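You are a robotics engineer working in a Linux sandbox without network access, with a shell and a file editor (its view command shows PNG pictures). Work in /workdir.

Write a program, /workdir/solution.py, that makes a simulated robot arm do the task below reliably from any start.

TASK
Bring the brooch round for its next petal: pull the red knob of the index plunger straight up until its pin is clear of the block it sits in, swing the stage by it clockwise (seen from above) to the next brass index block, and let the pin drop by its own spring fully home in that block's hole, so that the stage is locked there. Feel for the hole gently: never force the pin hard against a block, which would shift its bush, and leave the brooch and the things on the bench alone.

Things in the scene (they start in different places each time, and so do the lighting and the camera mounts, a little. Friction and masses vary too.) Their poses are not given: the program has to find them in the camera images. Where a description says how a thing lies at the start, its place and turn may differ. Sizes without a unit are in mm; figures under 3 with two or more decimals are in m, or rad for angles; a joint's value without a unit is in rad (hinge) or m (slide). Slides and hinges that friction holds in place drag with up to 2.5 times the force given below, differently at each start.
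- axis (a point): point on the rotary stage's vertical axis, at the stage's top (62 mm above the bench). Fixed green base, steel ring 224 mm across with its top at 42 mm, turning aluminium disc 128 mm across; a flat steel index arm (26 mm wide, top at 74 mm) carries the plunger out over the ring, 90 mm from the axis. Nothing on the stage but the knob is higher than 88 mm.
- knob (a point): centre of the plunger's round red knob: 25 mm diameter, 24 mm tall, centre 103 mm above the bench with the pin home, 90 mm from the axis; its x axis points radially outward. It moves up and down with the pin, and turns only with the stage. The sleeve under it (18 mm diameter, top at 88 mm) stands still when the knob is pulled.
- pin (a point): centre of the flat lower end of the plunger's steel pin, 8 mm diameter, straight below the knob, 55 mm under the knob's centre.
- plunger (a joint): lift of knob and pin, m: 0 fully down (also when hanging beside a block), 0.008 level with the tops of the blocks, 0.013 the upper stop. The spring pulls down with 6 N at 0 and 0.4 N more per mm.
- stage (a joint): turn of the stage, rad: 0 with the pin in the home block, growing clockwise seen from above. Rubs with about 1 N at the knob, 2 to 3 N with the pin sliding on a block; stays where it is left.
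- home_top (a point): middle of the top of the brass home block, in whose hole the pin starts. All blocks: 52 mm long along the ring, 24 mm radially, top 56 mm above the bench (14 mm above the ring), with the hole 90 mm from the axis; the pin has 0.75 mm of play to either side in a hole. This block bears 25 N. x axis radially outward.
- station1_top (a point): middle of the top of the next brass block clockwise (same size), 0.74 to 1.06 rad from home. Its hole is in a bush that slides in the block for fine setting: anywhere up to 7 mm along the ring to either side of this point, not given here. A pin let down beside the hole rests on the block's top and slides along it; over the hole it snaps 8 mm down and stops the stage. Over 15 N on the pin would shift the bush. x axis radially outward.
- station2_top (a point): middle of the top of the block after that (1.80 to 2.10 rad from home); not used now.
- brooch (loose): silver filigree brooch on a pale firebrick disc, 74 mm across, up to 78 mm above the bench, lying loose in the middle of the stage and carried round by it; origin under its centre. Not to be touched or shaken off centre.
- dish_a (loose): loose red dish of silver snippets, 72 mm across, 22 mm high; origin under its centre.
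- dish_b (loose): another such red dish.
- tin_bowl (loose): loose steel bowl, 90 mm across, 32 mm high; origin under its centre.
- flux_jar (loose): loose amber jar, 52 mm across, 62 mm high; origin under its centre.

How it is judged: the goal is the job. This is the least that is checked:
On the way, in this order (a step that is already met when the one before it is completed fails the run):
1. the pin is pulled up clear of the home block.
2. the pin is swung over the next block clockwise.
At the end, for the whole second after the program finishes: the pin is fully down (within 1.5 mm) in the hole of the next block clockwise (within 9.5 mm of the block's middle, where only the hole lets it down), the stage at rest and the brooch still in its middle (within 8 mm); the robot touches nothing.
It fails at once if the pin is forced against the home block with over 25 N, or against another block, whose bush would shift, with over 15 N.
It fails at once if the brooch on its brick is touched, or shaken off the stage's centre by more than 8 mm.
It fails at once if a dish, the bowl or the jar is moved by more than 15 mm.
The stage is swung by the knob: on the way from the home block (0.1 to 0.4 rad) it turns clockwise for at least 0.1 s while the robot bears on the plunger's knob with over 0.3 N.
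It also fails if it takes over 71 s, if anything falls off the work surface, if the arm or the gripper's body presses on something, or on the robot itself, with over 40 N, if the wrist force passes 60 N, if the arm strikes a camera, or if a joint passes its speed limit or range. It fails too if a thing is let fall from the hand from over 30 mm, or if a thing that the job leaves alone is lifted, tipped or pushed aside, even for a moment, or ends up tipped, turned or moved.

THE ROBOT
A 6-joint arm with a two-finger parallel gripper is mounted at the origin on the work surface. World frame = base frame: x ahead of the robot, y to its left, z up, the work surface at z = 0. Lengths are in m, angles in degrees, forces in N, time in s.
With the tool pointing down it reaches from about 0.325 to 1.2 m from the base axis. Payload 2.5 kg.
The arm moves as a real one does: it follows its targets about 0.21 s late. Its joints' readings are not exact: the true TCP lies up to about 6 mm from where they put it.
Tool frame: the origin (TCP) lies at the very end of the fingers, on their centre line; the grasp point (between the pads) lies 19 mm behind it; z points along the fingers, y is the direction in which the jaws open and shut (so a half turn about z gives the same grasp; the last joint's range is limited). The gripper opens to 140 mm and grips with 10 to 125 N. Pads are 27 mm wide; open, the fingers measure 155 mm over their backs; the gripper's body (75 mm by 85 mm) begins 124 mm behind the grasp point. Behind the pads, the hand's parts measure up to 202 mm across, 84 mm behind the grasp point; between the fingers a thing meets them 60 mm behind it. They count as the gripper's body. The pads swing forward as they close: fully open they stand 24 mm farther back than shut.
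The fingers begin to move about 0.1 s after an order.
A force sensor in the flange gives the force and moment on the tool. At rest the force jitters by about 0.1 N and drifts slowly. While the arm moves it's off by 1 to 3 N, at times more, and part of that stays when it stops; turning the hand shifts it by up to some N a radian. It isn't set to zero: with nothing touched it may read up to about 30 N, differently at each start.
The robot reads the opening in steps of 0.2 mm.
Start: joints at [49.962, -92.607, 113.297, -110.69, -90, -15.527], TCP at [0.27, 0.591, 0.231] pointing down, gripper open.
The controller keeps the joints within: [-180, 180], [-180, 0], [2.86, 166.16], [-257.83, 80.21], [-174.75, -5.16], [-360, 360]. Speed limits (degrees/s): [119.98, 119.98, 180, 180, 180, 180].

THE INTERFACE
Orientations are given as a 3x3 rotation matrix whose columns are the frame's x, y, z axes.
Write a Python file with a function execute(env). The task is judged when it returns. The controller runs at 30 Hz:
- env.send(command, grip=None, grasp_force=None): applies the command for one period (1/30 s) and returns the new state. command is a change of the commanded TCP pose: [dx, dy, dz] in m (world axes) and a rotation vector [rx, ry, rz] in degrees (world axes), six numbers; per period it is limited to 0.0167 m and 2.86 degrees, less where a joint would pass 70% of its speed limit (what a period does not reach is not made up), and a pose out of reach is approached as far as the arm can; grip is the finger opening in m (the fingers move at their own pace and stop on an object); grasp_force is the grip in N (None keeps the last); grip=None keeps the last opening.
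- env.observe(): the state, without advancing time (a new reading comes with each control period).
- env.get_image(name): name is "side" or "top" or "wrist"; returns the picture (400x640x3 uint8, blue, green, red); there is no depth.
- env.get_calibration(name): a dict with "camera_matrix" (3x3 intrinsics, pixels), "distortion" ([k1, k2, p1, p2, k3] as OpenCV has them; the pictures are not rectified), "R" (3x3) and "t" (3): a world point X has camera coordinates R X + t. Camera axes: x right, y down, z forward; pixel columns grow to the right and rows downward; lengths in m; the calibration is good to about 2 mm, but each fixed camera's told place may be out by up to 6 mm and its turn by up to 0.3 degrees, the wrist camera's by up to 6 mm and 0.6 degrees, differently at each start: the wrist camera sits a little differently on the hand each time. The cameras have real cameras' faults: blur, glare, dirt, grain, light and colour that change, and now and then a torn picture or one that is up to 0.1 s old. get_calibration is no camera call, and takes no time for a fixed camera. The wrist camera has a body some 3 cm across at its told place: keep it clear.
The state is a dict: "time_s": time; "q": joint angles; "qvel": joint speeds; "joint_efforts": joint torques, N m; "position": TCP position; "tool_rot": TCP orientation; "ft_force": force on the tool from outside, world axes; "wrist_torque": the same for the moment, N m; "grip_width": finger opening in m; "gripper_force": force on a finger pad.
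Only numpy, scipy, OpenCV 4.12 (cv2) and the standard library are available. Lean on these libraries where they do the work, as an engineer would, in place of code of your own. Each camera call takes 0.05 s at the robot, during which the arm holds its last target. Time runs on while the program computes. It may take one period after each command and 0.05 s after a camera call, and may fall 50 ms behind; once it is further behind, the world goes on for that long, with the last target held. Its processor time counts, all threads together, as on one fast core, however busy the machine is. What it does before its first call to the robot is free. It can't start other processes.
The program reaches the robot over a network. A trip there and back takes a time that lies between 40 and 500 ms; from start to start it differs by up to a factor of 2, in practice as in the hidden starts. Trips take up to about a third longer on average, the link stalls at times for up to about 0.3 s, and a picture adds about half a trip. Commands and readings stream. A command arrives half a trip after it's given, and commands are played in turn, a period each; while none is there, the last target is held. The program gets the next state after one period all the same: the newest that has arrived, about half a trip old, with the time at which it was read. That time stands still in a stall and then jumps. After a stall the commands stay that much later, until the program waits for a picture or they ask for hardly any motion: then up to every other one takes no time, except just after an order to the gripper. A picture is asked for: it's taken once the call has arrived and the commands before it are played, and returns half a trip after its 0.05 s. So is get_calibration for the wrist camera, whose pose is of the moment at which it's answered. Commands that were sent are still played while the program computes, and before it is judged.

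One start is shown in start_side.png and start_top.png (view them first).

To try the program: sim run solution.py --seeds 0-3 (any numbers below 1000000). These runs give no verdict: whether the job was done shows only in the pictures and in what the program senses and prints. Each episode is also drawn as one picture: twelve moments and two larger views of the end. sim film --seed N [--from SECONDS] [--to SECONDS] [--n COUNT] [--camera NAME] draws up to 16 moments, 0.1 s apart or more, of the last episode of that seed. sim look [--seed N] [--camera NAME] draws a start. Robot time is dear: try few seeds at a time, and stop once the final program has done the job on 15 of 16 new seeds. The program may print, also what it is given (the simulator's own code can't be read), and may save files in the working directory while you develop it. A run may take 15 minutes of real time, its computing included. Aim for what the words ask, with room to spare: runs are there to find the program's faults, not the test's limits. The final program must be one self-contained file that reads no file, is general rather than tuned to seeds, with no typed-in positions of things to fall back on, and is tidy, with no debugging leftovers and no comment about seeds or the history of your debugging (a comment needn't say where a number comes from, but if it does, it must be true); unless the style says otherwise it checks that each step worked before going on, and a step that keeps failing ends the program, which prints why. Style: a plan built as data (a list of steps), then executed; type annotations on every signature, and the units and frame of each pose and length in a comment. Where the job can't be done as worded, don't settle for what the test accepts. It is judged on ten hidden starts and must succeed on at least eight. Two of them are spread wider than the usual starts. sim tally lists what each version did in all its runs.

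View /workdir/start_side.png

View /workdir/start_top.png

```bash
cd /workdir; ls -la; sim --help; sim run --help; sim look --help; sim film --help; nproc; python3 -c "import cv2,scipy;print(cv2.__version__,scipy.__version__)"
```

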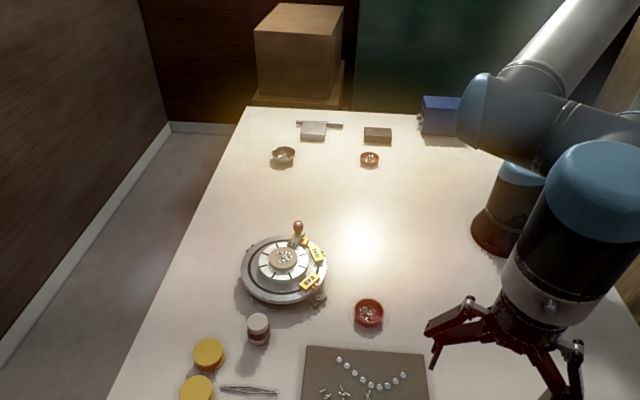

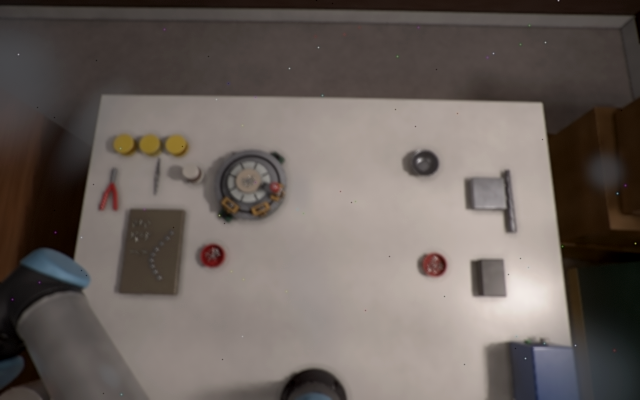

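```text
total 496
drwxr-xr-x  3 agent agent   4096 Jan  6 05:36 .
drwxr-xr-x 23 root  root    4096 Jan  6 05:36 ..
drwxr-xr-x  2 agent agent   4096 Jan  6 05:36 pics
-rw-r--r--  1 agent agent 275166 Jan  1  1970 start_side.png
-rw-r--r--  1 agent agent 215375 Jan  1  1970 start_top.png
usage: sim [-h] {run,look,film,tally} ...

positional arguments:
  {run,look,film,tally}

options:
  -h, --help            show this help message and exit
usage: sim run [-h] [--seeds SEEDS] [--film] program

positional arguments:
  program

options:
  -h, --help     show this help message and exit
  --seeds SEEDS
  --film
usage: sim look [-h] [--seed SEED] [--camera CAMERA]

options:
  -h, --help       show this help message and exit
  --seed SEED
  --camera CAMERA
usage: sim film [-h] [--seed SEED] [--from START] [--to STOP] [--n N]
                [--camera CAMERA]

options:
  -h, --help       show this help message and exit
  --seed SEED
  --from START
  --to STOP
  --n N
  --camera CAMERA
4
4.12.0 1.16.1
```

```bash
cd /workdir; for s in 1 2 3 4 5 6; do sim look --seed $s; done; sim look --seed 1 --camera wrist; ls pics; sim tally
```

```text
picture: /workdir/pics/look_1.png
picture: /workdir/pics/look_2.png
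picture: /workdir/pics/look_3.png
picture: /workdir/pics/look_4.png
picture: /workdir/pics/look_5.png
picture: /workdir/pics/look_6.png
picture: /workdir/pics/look_7.png
look_1.png
look_2.png
look_3.png
look_4.png
look_5.png
look_6.png
look_7.png
no runs yet
```

```bash
cd /workdir; python3 -c "
import cv2,numpy as np
I=[cv2.imread(f'pics/look_{i}.png') for i in range(1,8)]
print([i.shape for i in I])
cv2.imwrite('m.png',np.vstack([np.hstack(I[i:i+2]) for i in (0,2,4)]))"
```

View /workdir/m.png

View /workdir/pics/look_7.png

```text
[(400, 640, 3), (400, 640, 3), (400, 640, 3), (400, 640, 3), (400, 640, 3), (400, 640, 3), (400, 640, 3)]
```

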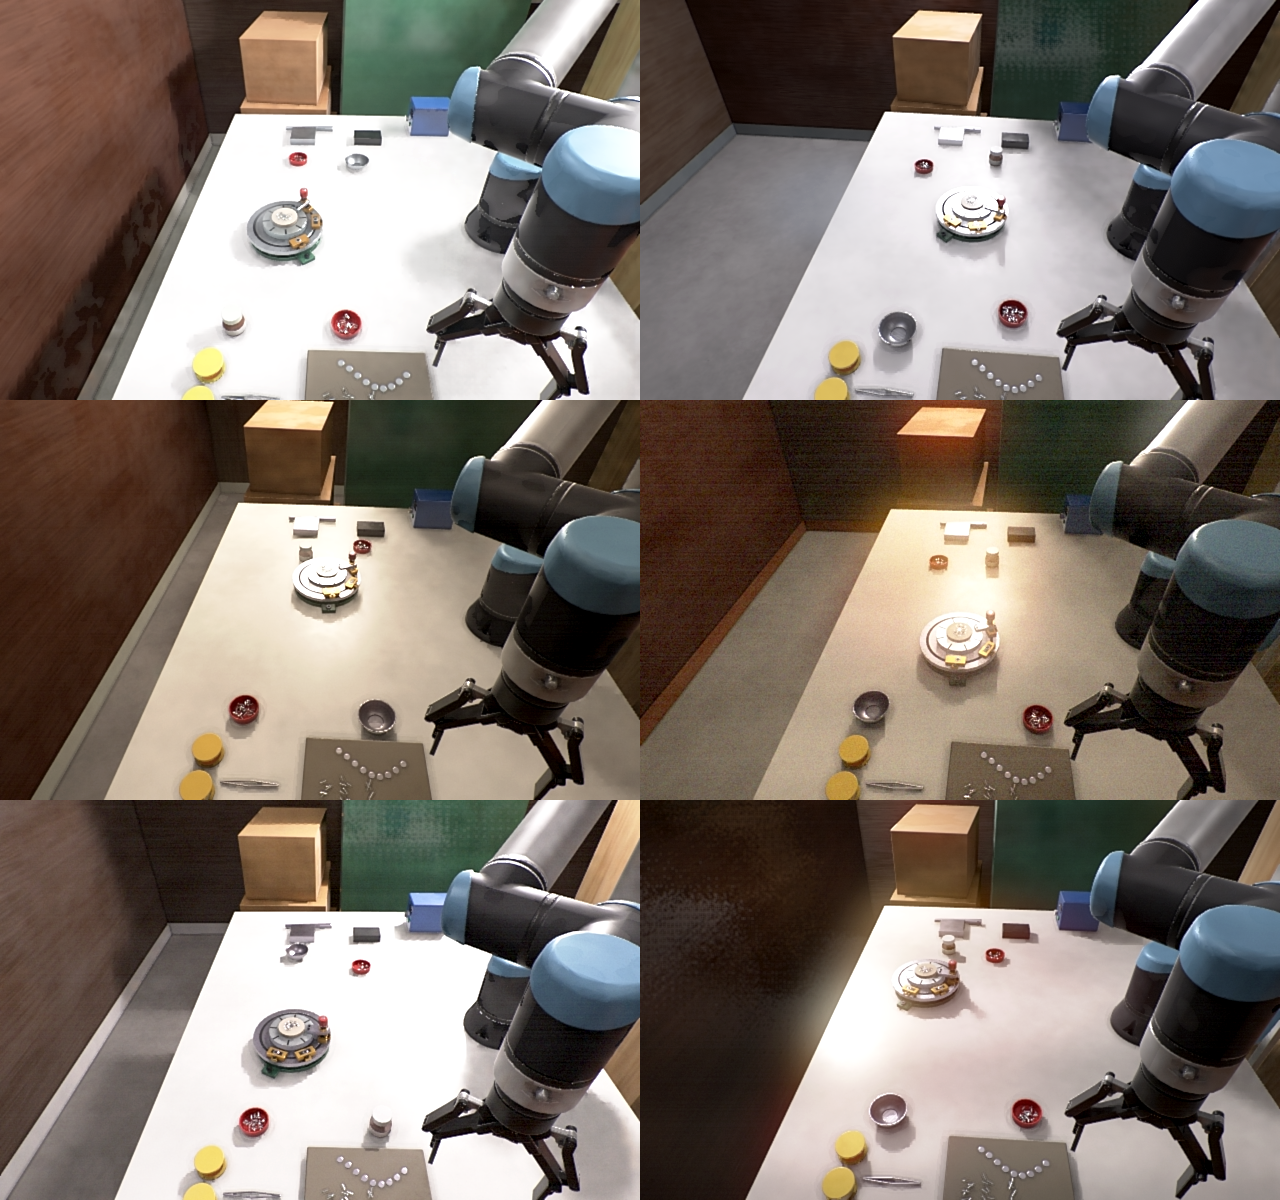

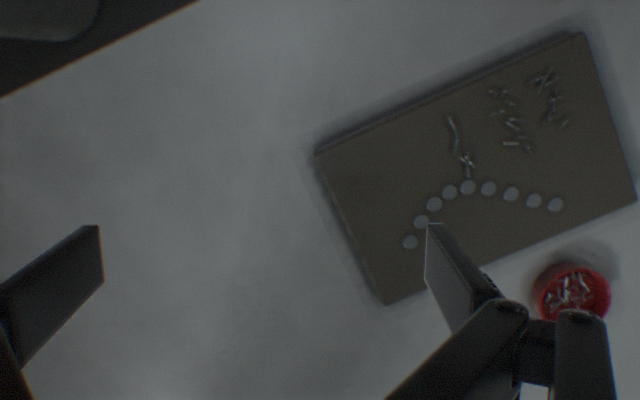

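```bash
cd /workdir; for s in 1 2 3 4 5 6 7 8 9 10 11 12; do sim look --seed $s --camera top; done >/dev/null; python3 -c "
import cv2,numpy as np
I=[cv2.imread(f'pics/look_{i}.png') for i in range(8,20)]
cv2.imwrite('m.png',np.vstack([np.hstack(I[i:i+3]) for i in (0,3,6,9)]))"
cat > p0.py <<'E'
import numpy as np
def execute(env):
    np.set_printoptions(precision=4,suppress=True)
    s=env.observe(); print(s)
    for n in ('side','top','wrist'):
        c=env.get_calibration(n); print(n,c); R=np.array(c['R']);t=np.array(c['t']);print('C',-R.T@t)
    T=np.array(s['tool_rot']);print(T.T@R.T, T.T@(-R.T@t-s['position']))
E
sim run p0.py --seeds 0
```

View /workdir/m.png

```text
seed 0: ran (1.55 s)
  peaks (forces smoothed over 0.04 s; joint_speed as a share of its limit): {'wrist_N': 0.05, 'joint_speed': 0.0}
  printed:
    {'time_s': 0.0, 'q': array([  49.9615,  -92.6074,  113.2974, -110.6896,  -90.0003,  -15.5282]), 'qvel': array([ 0.1057, -0.0602, -0.1765, -0.0662, -0.1218, -0.0062]), 'joint_efforts': array([  0.019 , -40.4405, -44.749 ,  -4.2974,  -0.014 ,   0.0081]), 'position': array([0.2697, 0.5914, 0.2312]), 'tool_rot': array([[ 0.4149,  0.9099, -0.    ],
           [ 0.9099, -0.4149, -0.    ],
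           [-0.    ,  0.    , -1.    ]]), 'ft_force': array([  6.6297,  12.2062, -20.4112]), 'wrist_torque': array([ 0.2875, -0.372 , -0.128 ]), 'gripper_force': 0.0, 'grip_width': 0.14012}
    side {'camera_matrix': array([[392.58,   0.  , 317.79],
           [  0.  , 392.03, 199.69],
           [  0.  ,   0.  ,   1.  ]]), 'distortion': array([-0.0553,  0.0612, -0.0003,  0.0012, -0.0208]), 'R': array([[-0.9974, -0.0713, -0.0031],
           [-0.0429,  0.6339, -0.7722],
           [ 0.0571, -0.7701, -0.6353]]), 't': array([0.5547, 0.0998, 1.1693])}
    C [0.4908 0.8768 0.8216]
    top {'camera_matrix': array([[392.82,   0.  , 321.86],
           [  0.  , 392.22, 203.25],
           [  0.  ,   0.  ,   1.  ]]), 'distortion': array([-0.0536,  0.0599,  0.0004,  0.0013, -0.0205]), 'R': array([[ 0.0217, -0.9998,  0.0038],
           [-0.9751, -0.022 , -0.2207],
           [ 0.2207,  0.0011, -0.9753]]), 't': array([-0.0273,  0.5582,  1.119 ])}
    C [ 0.2979 -0.0163  1.2147]
    wrist {'camera_matrix': array([[489.59,   0.  , 316.41],
           [  0.  , 489.59, 177.19],
           [  0.  ,   0.  ,   1.  ]]), 'distortion': array([0., 0., 0., 0., 0.]), 'R': array([[ 0.91  , -0.4147, -0.0002],
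           [-0.4028, -0.884 ,  0.2374],
           [-0.0986, -0.2159, -0.9714]]), 't': array([-0.0189,  0.6009,  0.6151])}
    C [0.3198 0.6562 0.4549]
    [[ 0.0002 -0.9714 -0.2374]
     [ 1.      0.0002 -0.0001]
     [ 0.0002 -0.2374  0.9714]] [ 0.0797  0.0188 -0.2237]
1 run
```

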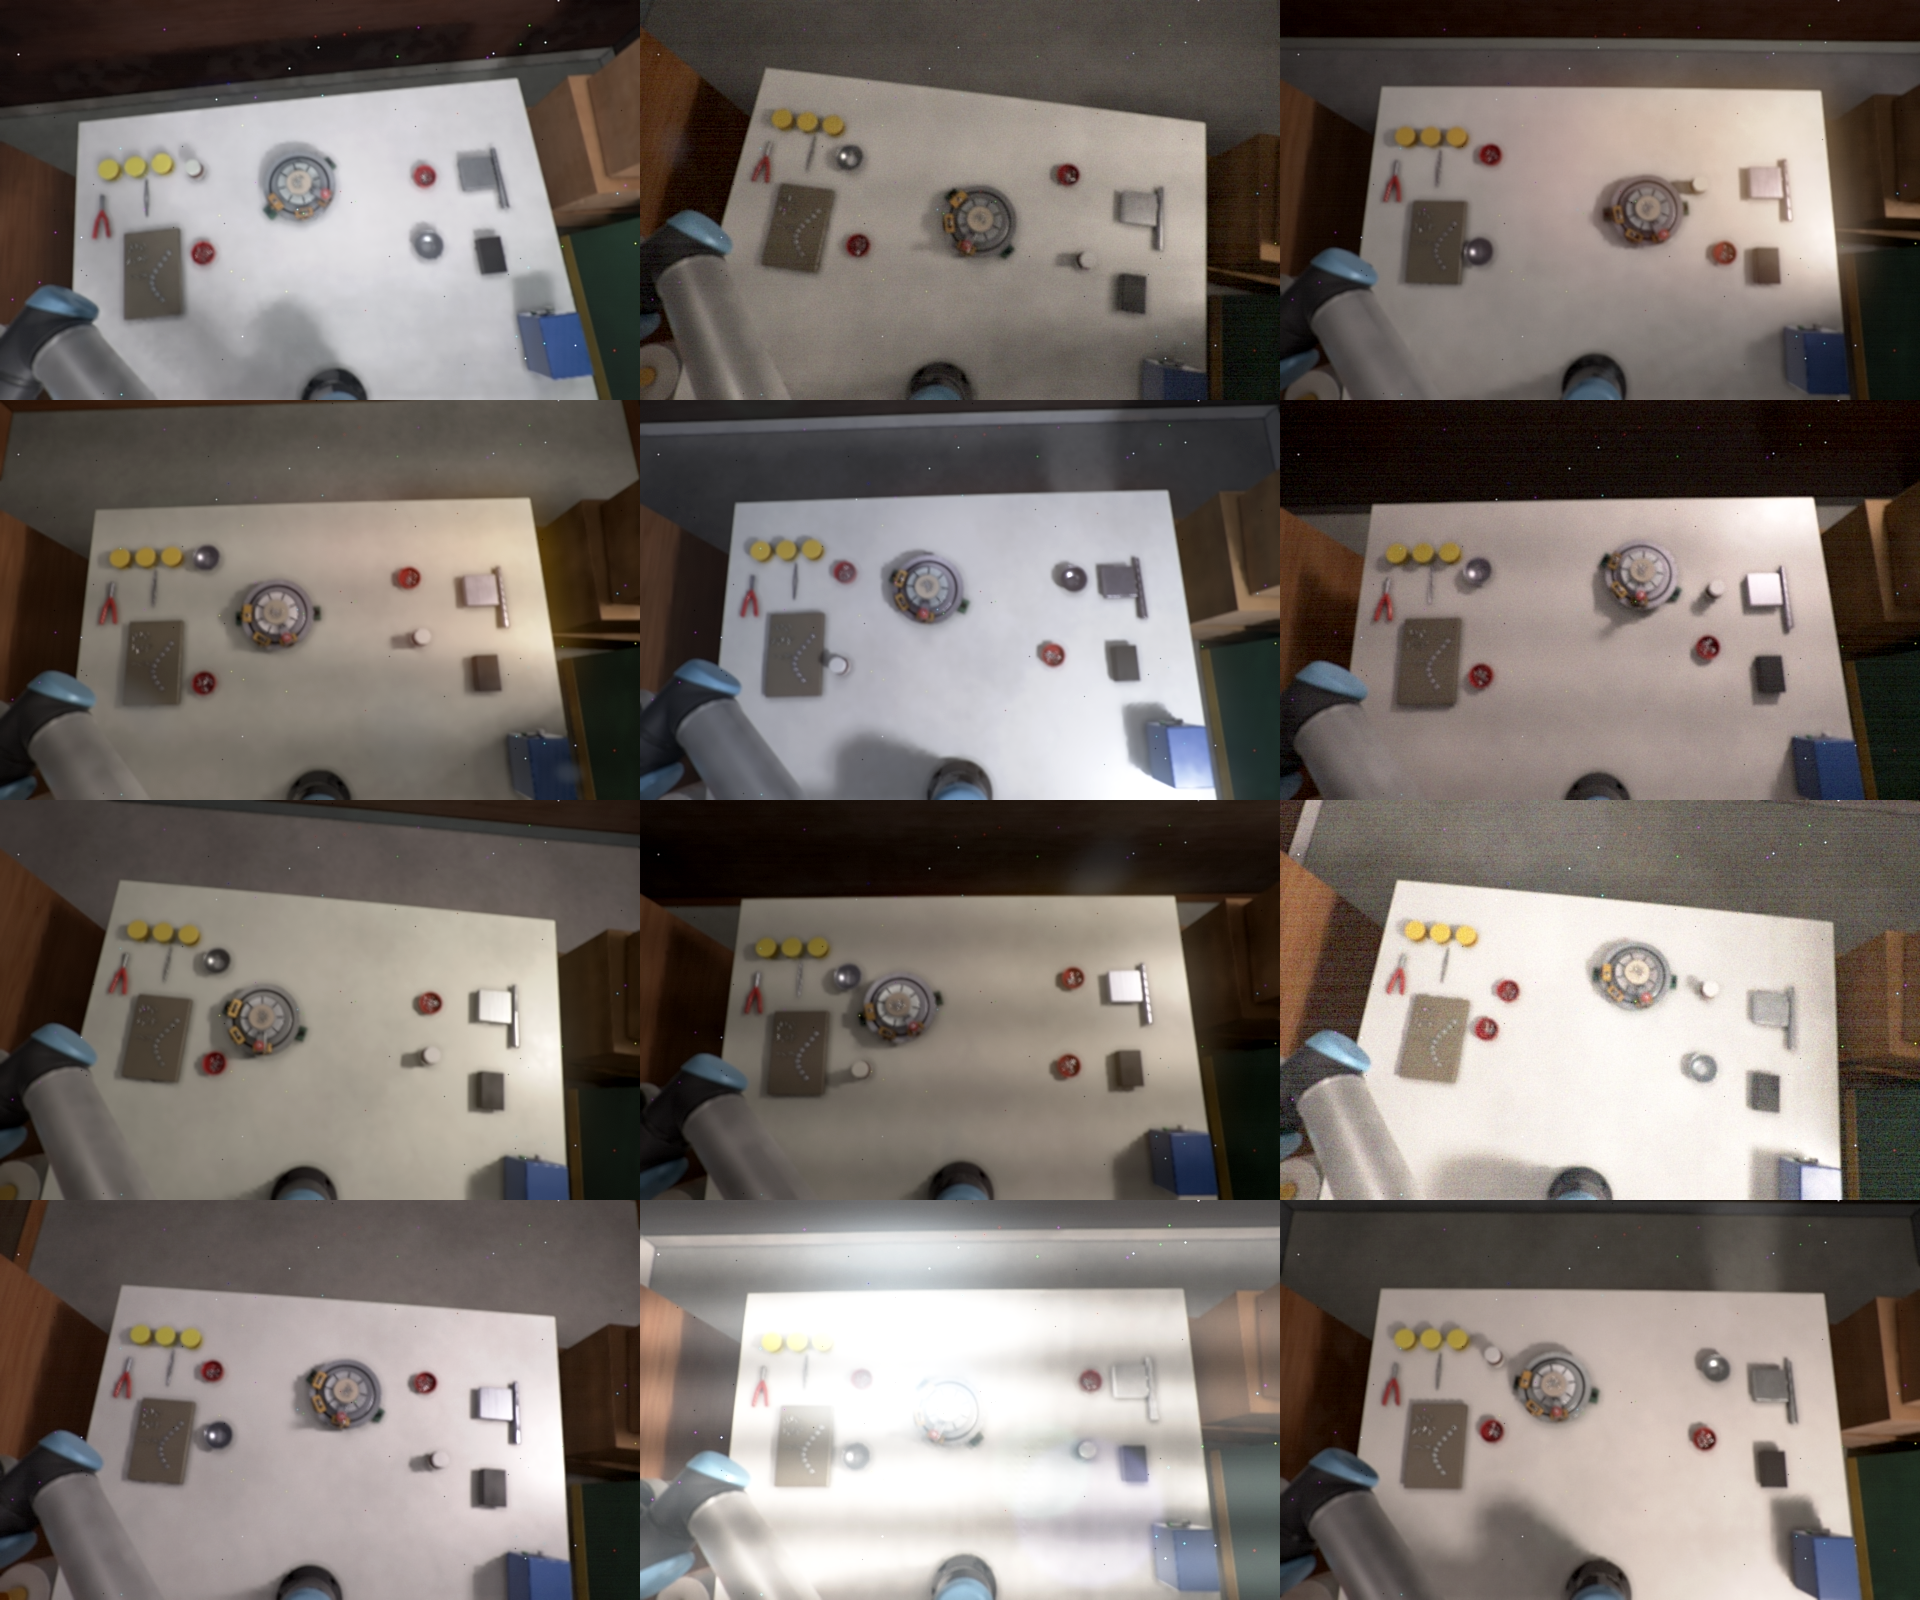

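```bash
cd /workdir; mkdir -p d; cat > p1.py <<'E'
import numpy as np, cv2, pickle, time
from scipy.spatial.transform import Rotation as Rot
from scipy.signal import fftconvolve
def proj(c,P):
    Q=P@np.array(c['R']).T+c['t']; x=Q[...,0]/Q[...,2];y=Q[...,1]/Q[...,2]
    k1,k2,p1,p2,k3=c['distortion'];r=np.minimum(x*x+y*y,1.5);f=1+r*(k1+r*(k2+r*k3));K=c['camera_matrix']
    return np.stack([K[0,0]*(x*f+2*p1*x*y+p2*(r+2*x*x))+K[0,2],K[1,1]*(y*f+p1*(r+2*y*y)+2*p2*x*y)+K[1,2]],-1)
def ringscore(im,c):
    X,Y=np.meshgrid(np.arange(.2,1.,.003),np.arange(-.6,.6,.003),indexing='ij');tot=0
    for z,r0,r1 in((.042,.07,.116),(.065,.033,.068)):
        uv=proj(c,np.stack([X,Y,X*0+z],-1)).astype('f4')
        g=cv2.remap(cv2.medianBlur(im,3).astype('f4').mean(2),uv,None,cv2.INTER_LINEAR,borderMode=cv2.BORDER_REPLICATE)
        g=cv2.GaussianBlur(g,(0,0),1);a,b=np.gradient(g);G=a+1j*b;G=G*G/(abs(G)**2+4)
        u,v=np.mgrid[-40:41,-40:41]*.003;r=np.hypot(u,v);k=np.exp(-2j*np.arctan2(v,u))*((r>r0)&(r<r1))
        tot=tot+fftconvolve(G,k/abs(k).sum(),'same').real
    return tot,X,Y
def down(y): return np.array([[np.cos(y),np.sin(y),0],[np.sin(y),-np.cos(y),0],[0,0,-1]])
def execute(env):
    s=env.observe();D={}
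    tot=0
    for n in('top','side'):
        D[n]=(env.get_image(n),env.get_calibration(n));sc,X,Y=ringscore(*D[n]);i=sc.argmax();print(n,sc.max(),X.flat[i],Y.flat[i]);tot=tot+sc
    i=tot.argmax();c=np.array([X.flat[i],Y.flat[i],0])
    p=s['position'].copy();R=s['tool_rot'].copy()
    def go(p1,R1,T,g=None):
        nonlocal p,R
        n=int(T*30);u=np.linspace(0,1,n+1);u=np.diff(u*u*(3-2*u));rv=Rot.from_matrix(R1@R.T).as_rotvec(degrees=True)
        for d in u: env.send(np.r_[(p1-p)*d,rv*d],grip=g)
        p,R=p1,R1
        for _ in range(20): s=env.send(np.zeros(6))
    D['w']=[]
    for yaw,z,T in((110,.19,3),(20,.19,1.8),(-70,.19,1.8)):
        R1=down(np.radians(yaw));go(c+R1@[0.0,-.019,-z],R1,T)
        im=env.get_image('wrist');cal=env.get_calibration('wrist');s=env.send(np.zeros(6));D['w'].append((im,cal,s))
        C=-cal['R'].T@cal['t'];print(s['time_s'],(s['position']-p).round(4),(s['tool_rot'].T@(C-s['position'])).round(5),Rot.from_matrix(s['tool_rot'].T@cal['R'].T).as_rotvec(degrees=True).round(3))
    pickle.dump(D,open('d/a_%d_%d.pkl'%(c[0]*1000,c[1]*1000),'wb'))
E
sim run p1.py --seeds 0-1;sim run p1.py --seeds 4; sim run p1.py --seeds 11; ls d; python3 -c "
import cv2,numpy as np,glob,pickle
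cv2.imwrite('m.png',np.vstack([np.hstack([w[0] for w in pickle.load(open(f,'rb'))['w']]) for f in sorted(glob.glob('d/a*'))]))"
```

View /workdir/m.png

```text
seed 0: ran (13.1 s, 0.05 s of it while the program computed)
  peaks (forces smoothed over 0.04 s; joint_speed as a share of its limit): {'wrist_N': 0.68, 'joint_speed': 0.42}
  printed:
    top 0.6943413420390646 0.35000000000000014 -0.4889999999999999
    side 0.6496245693098751 0.6470000000000005 0.3660000000000009
    5.125 [0. 0. 0.] [ 0.07971  0.01879 -0.22365] [-10.773 -10.788  89.516]
    8.3417 [0. 0. 0.] [ 0.07971  0.0188  -0.22364] [-10.774 -10.788  89.517]
    11.525 [-0.  0.  0.] [ 0.07971  0.01879 -0.22365] [-10.773 -10.787  89.517]
seed 1: ran (12.76 s, 0.05 s of it while the program computed)
  peaks (forces smoothed over 0.04 s; joint_speed as a share of its limit): {'wrist_N': 0.64, 'joint_speed': 0.42}
  printed:
    top 0.8226136624200158 0.6530000000000005 0.057000000000000606
    side 0.9142076868450002 0.6410000000000005 0.02700000000000058
    5.0083 [ 0. -0.  0.] [ 0.0797   0.01879 -0.22364] [-10.772 -10.786  89.517]
    8.125 [-0. -0.  0.] [ 0.0797   0.01879 -0.22365] [-10.773 -10.787  89.517]
    11.2417 [ 0. -0. -0.] [ 0.0797   0.01879 -0.22366] [-10.773 -10.787  89.516]
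seed 0 drawn, picture: /workdir/pics/film_3_0.png
seed 1 drawn, picture: /workdir/pics/film_3_1.png
2 run
seed 4: ran (12.22 s)
  peaks (forces smoothed over 0.04 s; joint_speed as a share of its limit): {'wrist_N': 0.52, 'joint_speed': 0.42}
  printed:
    top 0.8106207603179505 0.5750000000000004 0.11700000000000066
    side 0.8365537668092362 0.5570000000000004 0.12300000000000066
    4.7833 [0. 0. 0.] [ 0.07971  0.01879 -0.22365] [-10.774 -10.787  89.517]
    7.7833 [-0.  0. -0.] [ 0.07971  0.0188  -0.22366] [-10.773 -10.786  89.517]
    10.7417 [ 0.  0. -0.] [ 0.07971  0.01879 -0.22366] [-10.773 -10.787  89.517]
seed 4 drawn, picture: /workdir/pics/film_4_4.png
1 run
seed 11: ran (12.67 s)
  peaks (forces smoothed over 0.04 s; joint_speed as a share of its limit): {'wrist_N': 1.07, 'joint_speed': 0.7}
  printed:
    top 0.7721417537376605 0.36200000000000015 -0.5009999999999999
    side 0.6599537435370177 0.3950000000000002 0.35700000000000087
    4.95 [-0.0037  0.0617  0.0024] [ 0.0797   0.01879 -0.22365] [-10.773 -10.787  89.517]
    8.0667 [-0.0036  0.0617  0.0024] [ 0.0797   0.01879 -0.22365] [-10.773 -10.788  89.516]
    11.15 [-0.0036  0.0617  0.0024] [ 0.0797   0.01879 -0.22365] [-10.774 -10.787  89.517]
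seed 11 drawn, picture: /workdir/pics/film_5_11.png
1 run
a_365_-497.pkl
a_515_42.pkl
a_569_129.pkl
a_653_33.pkl
```

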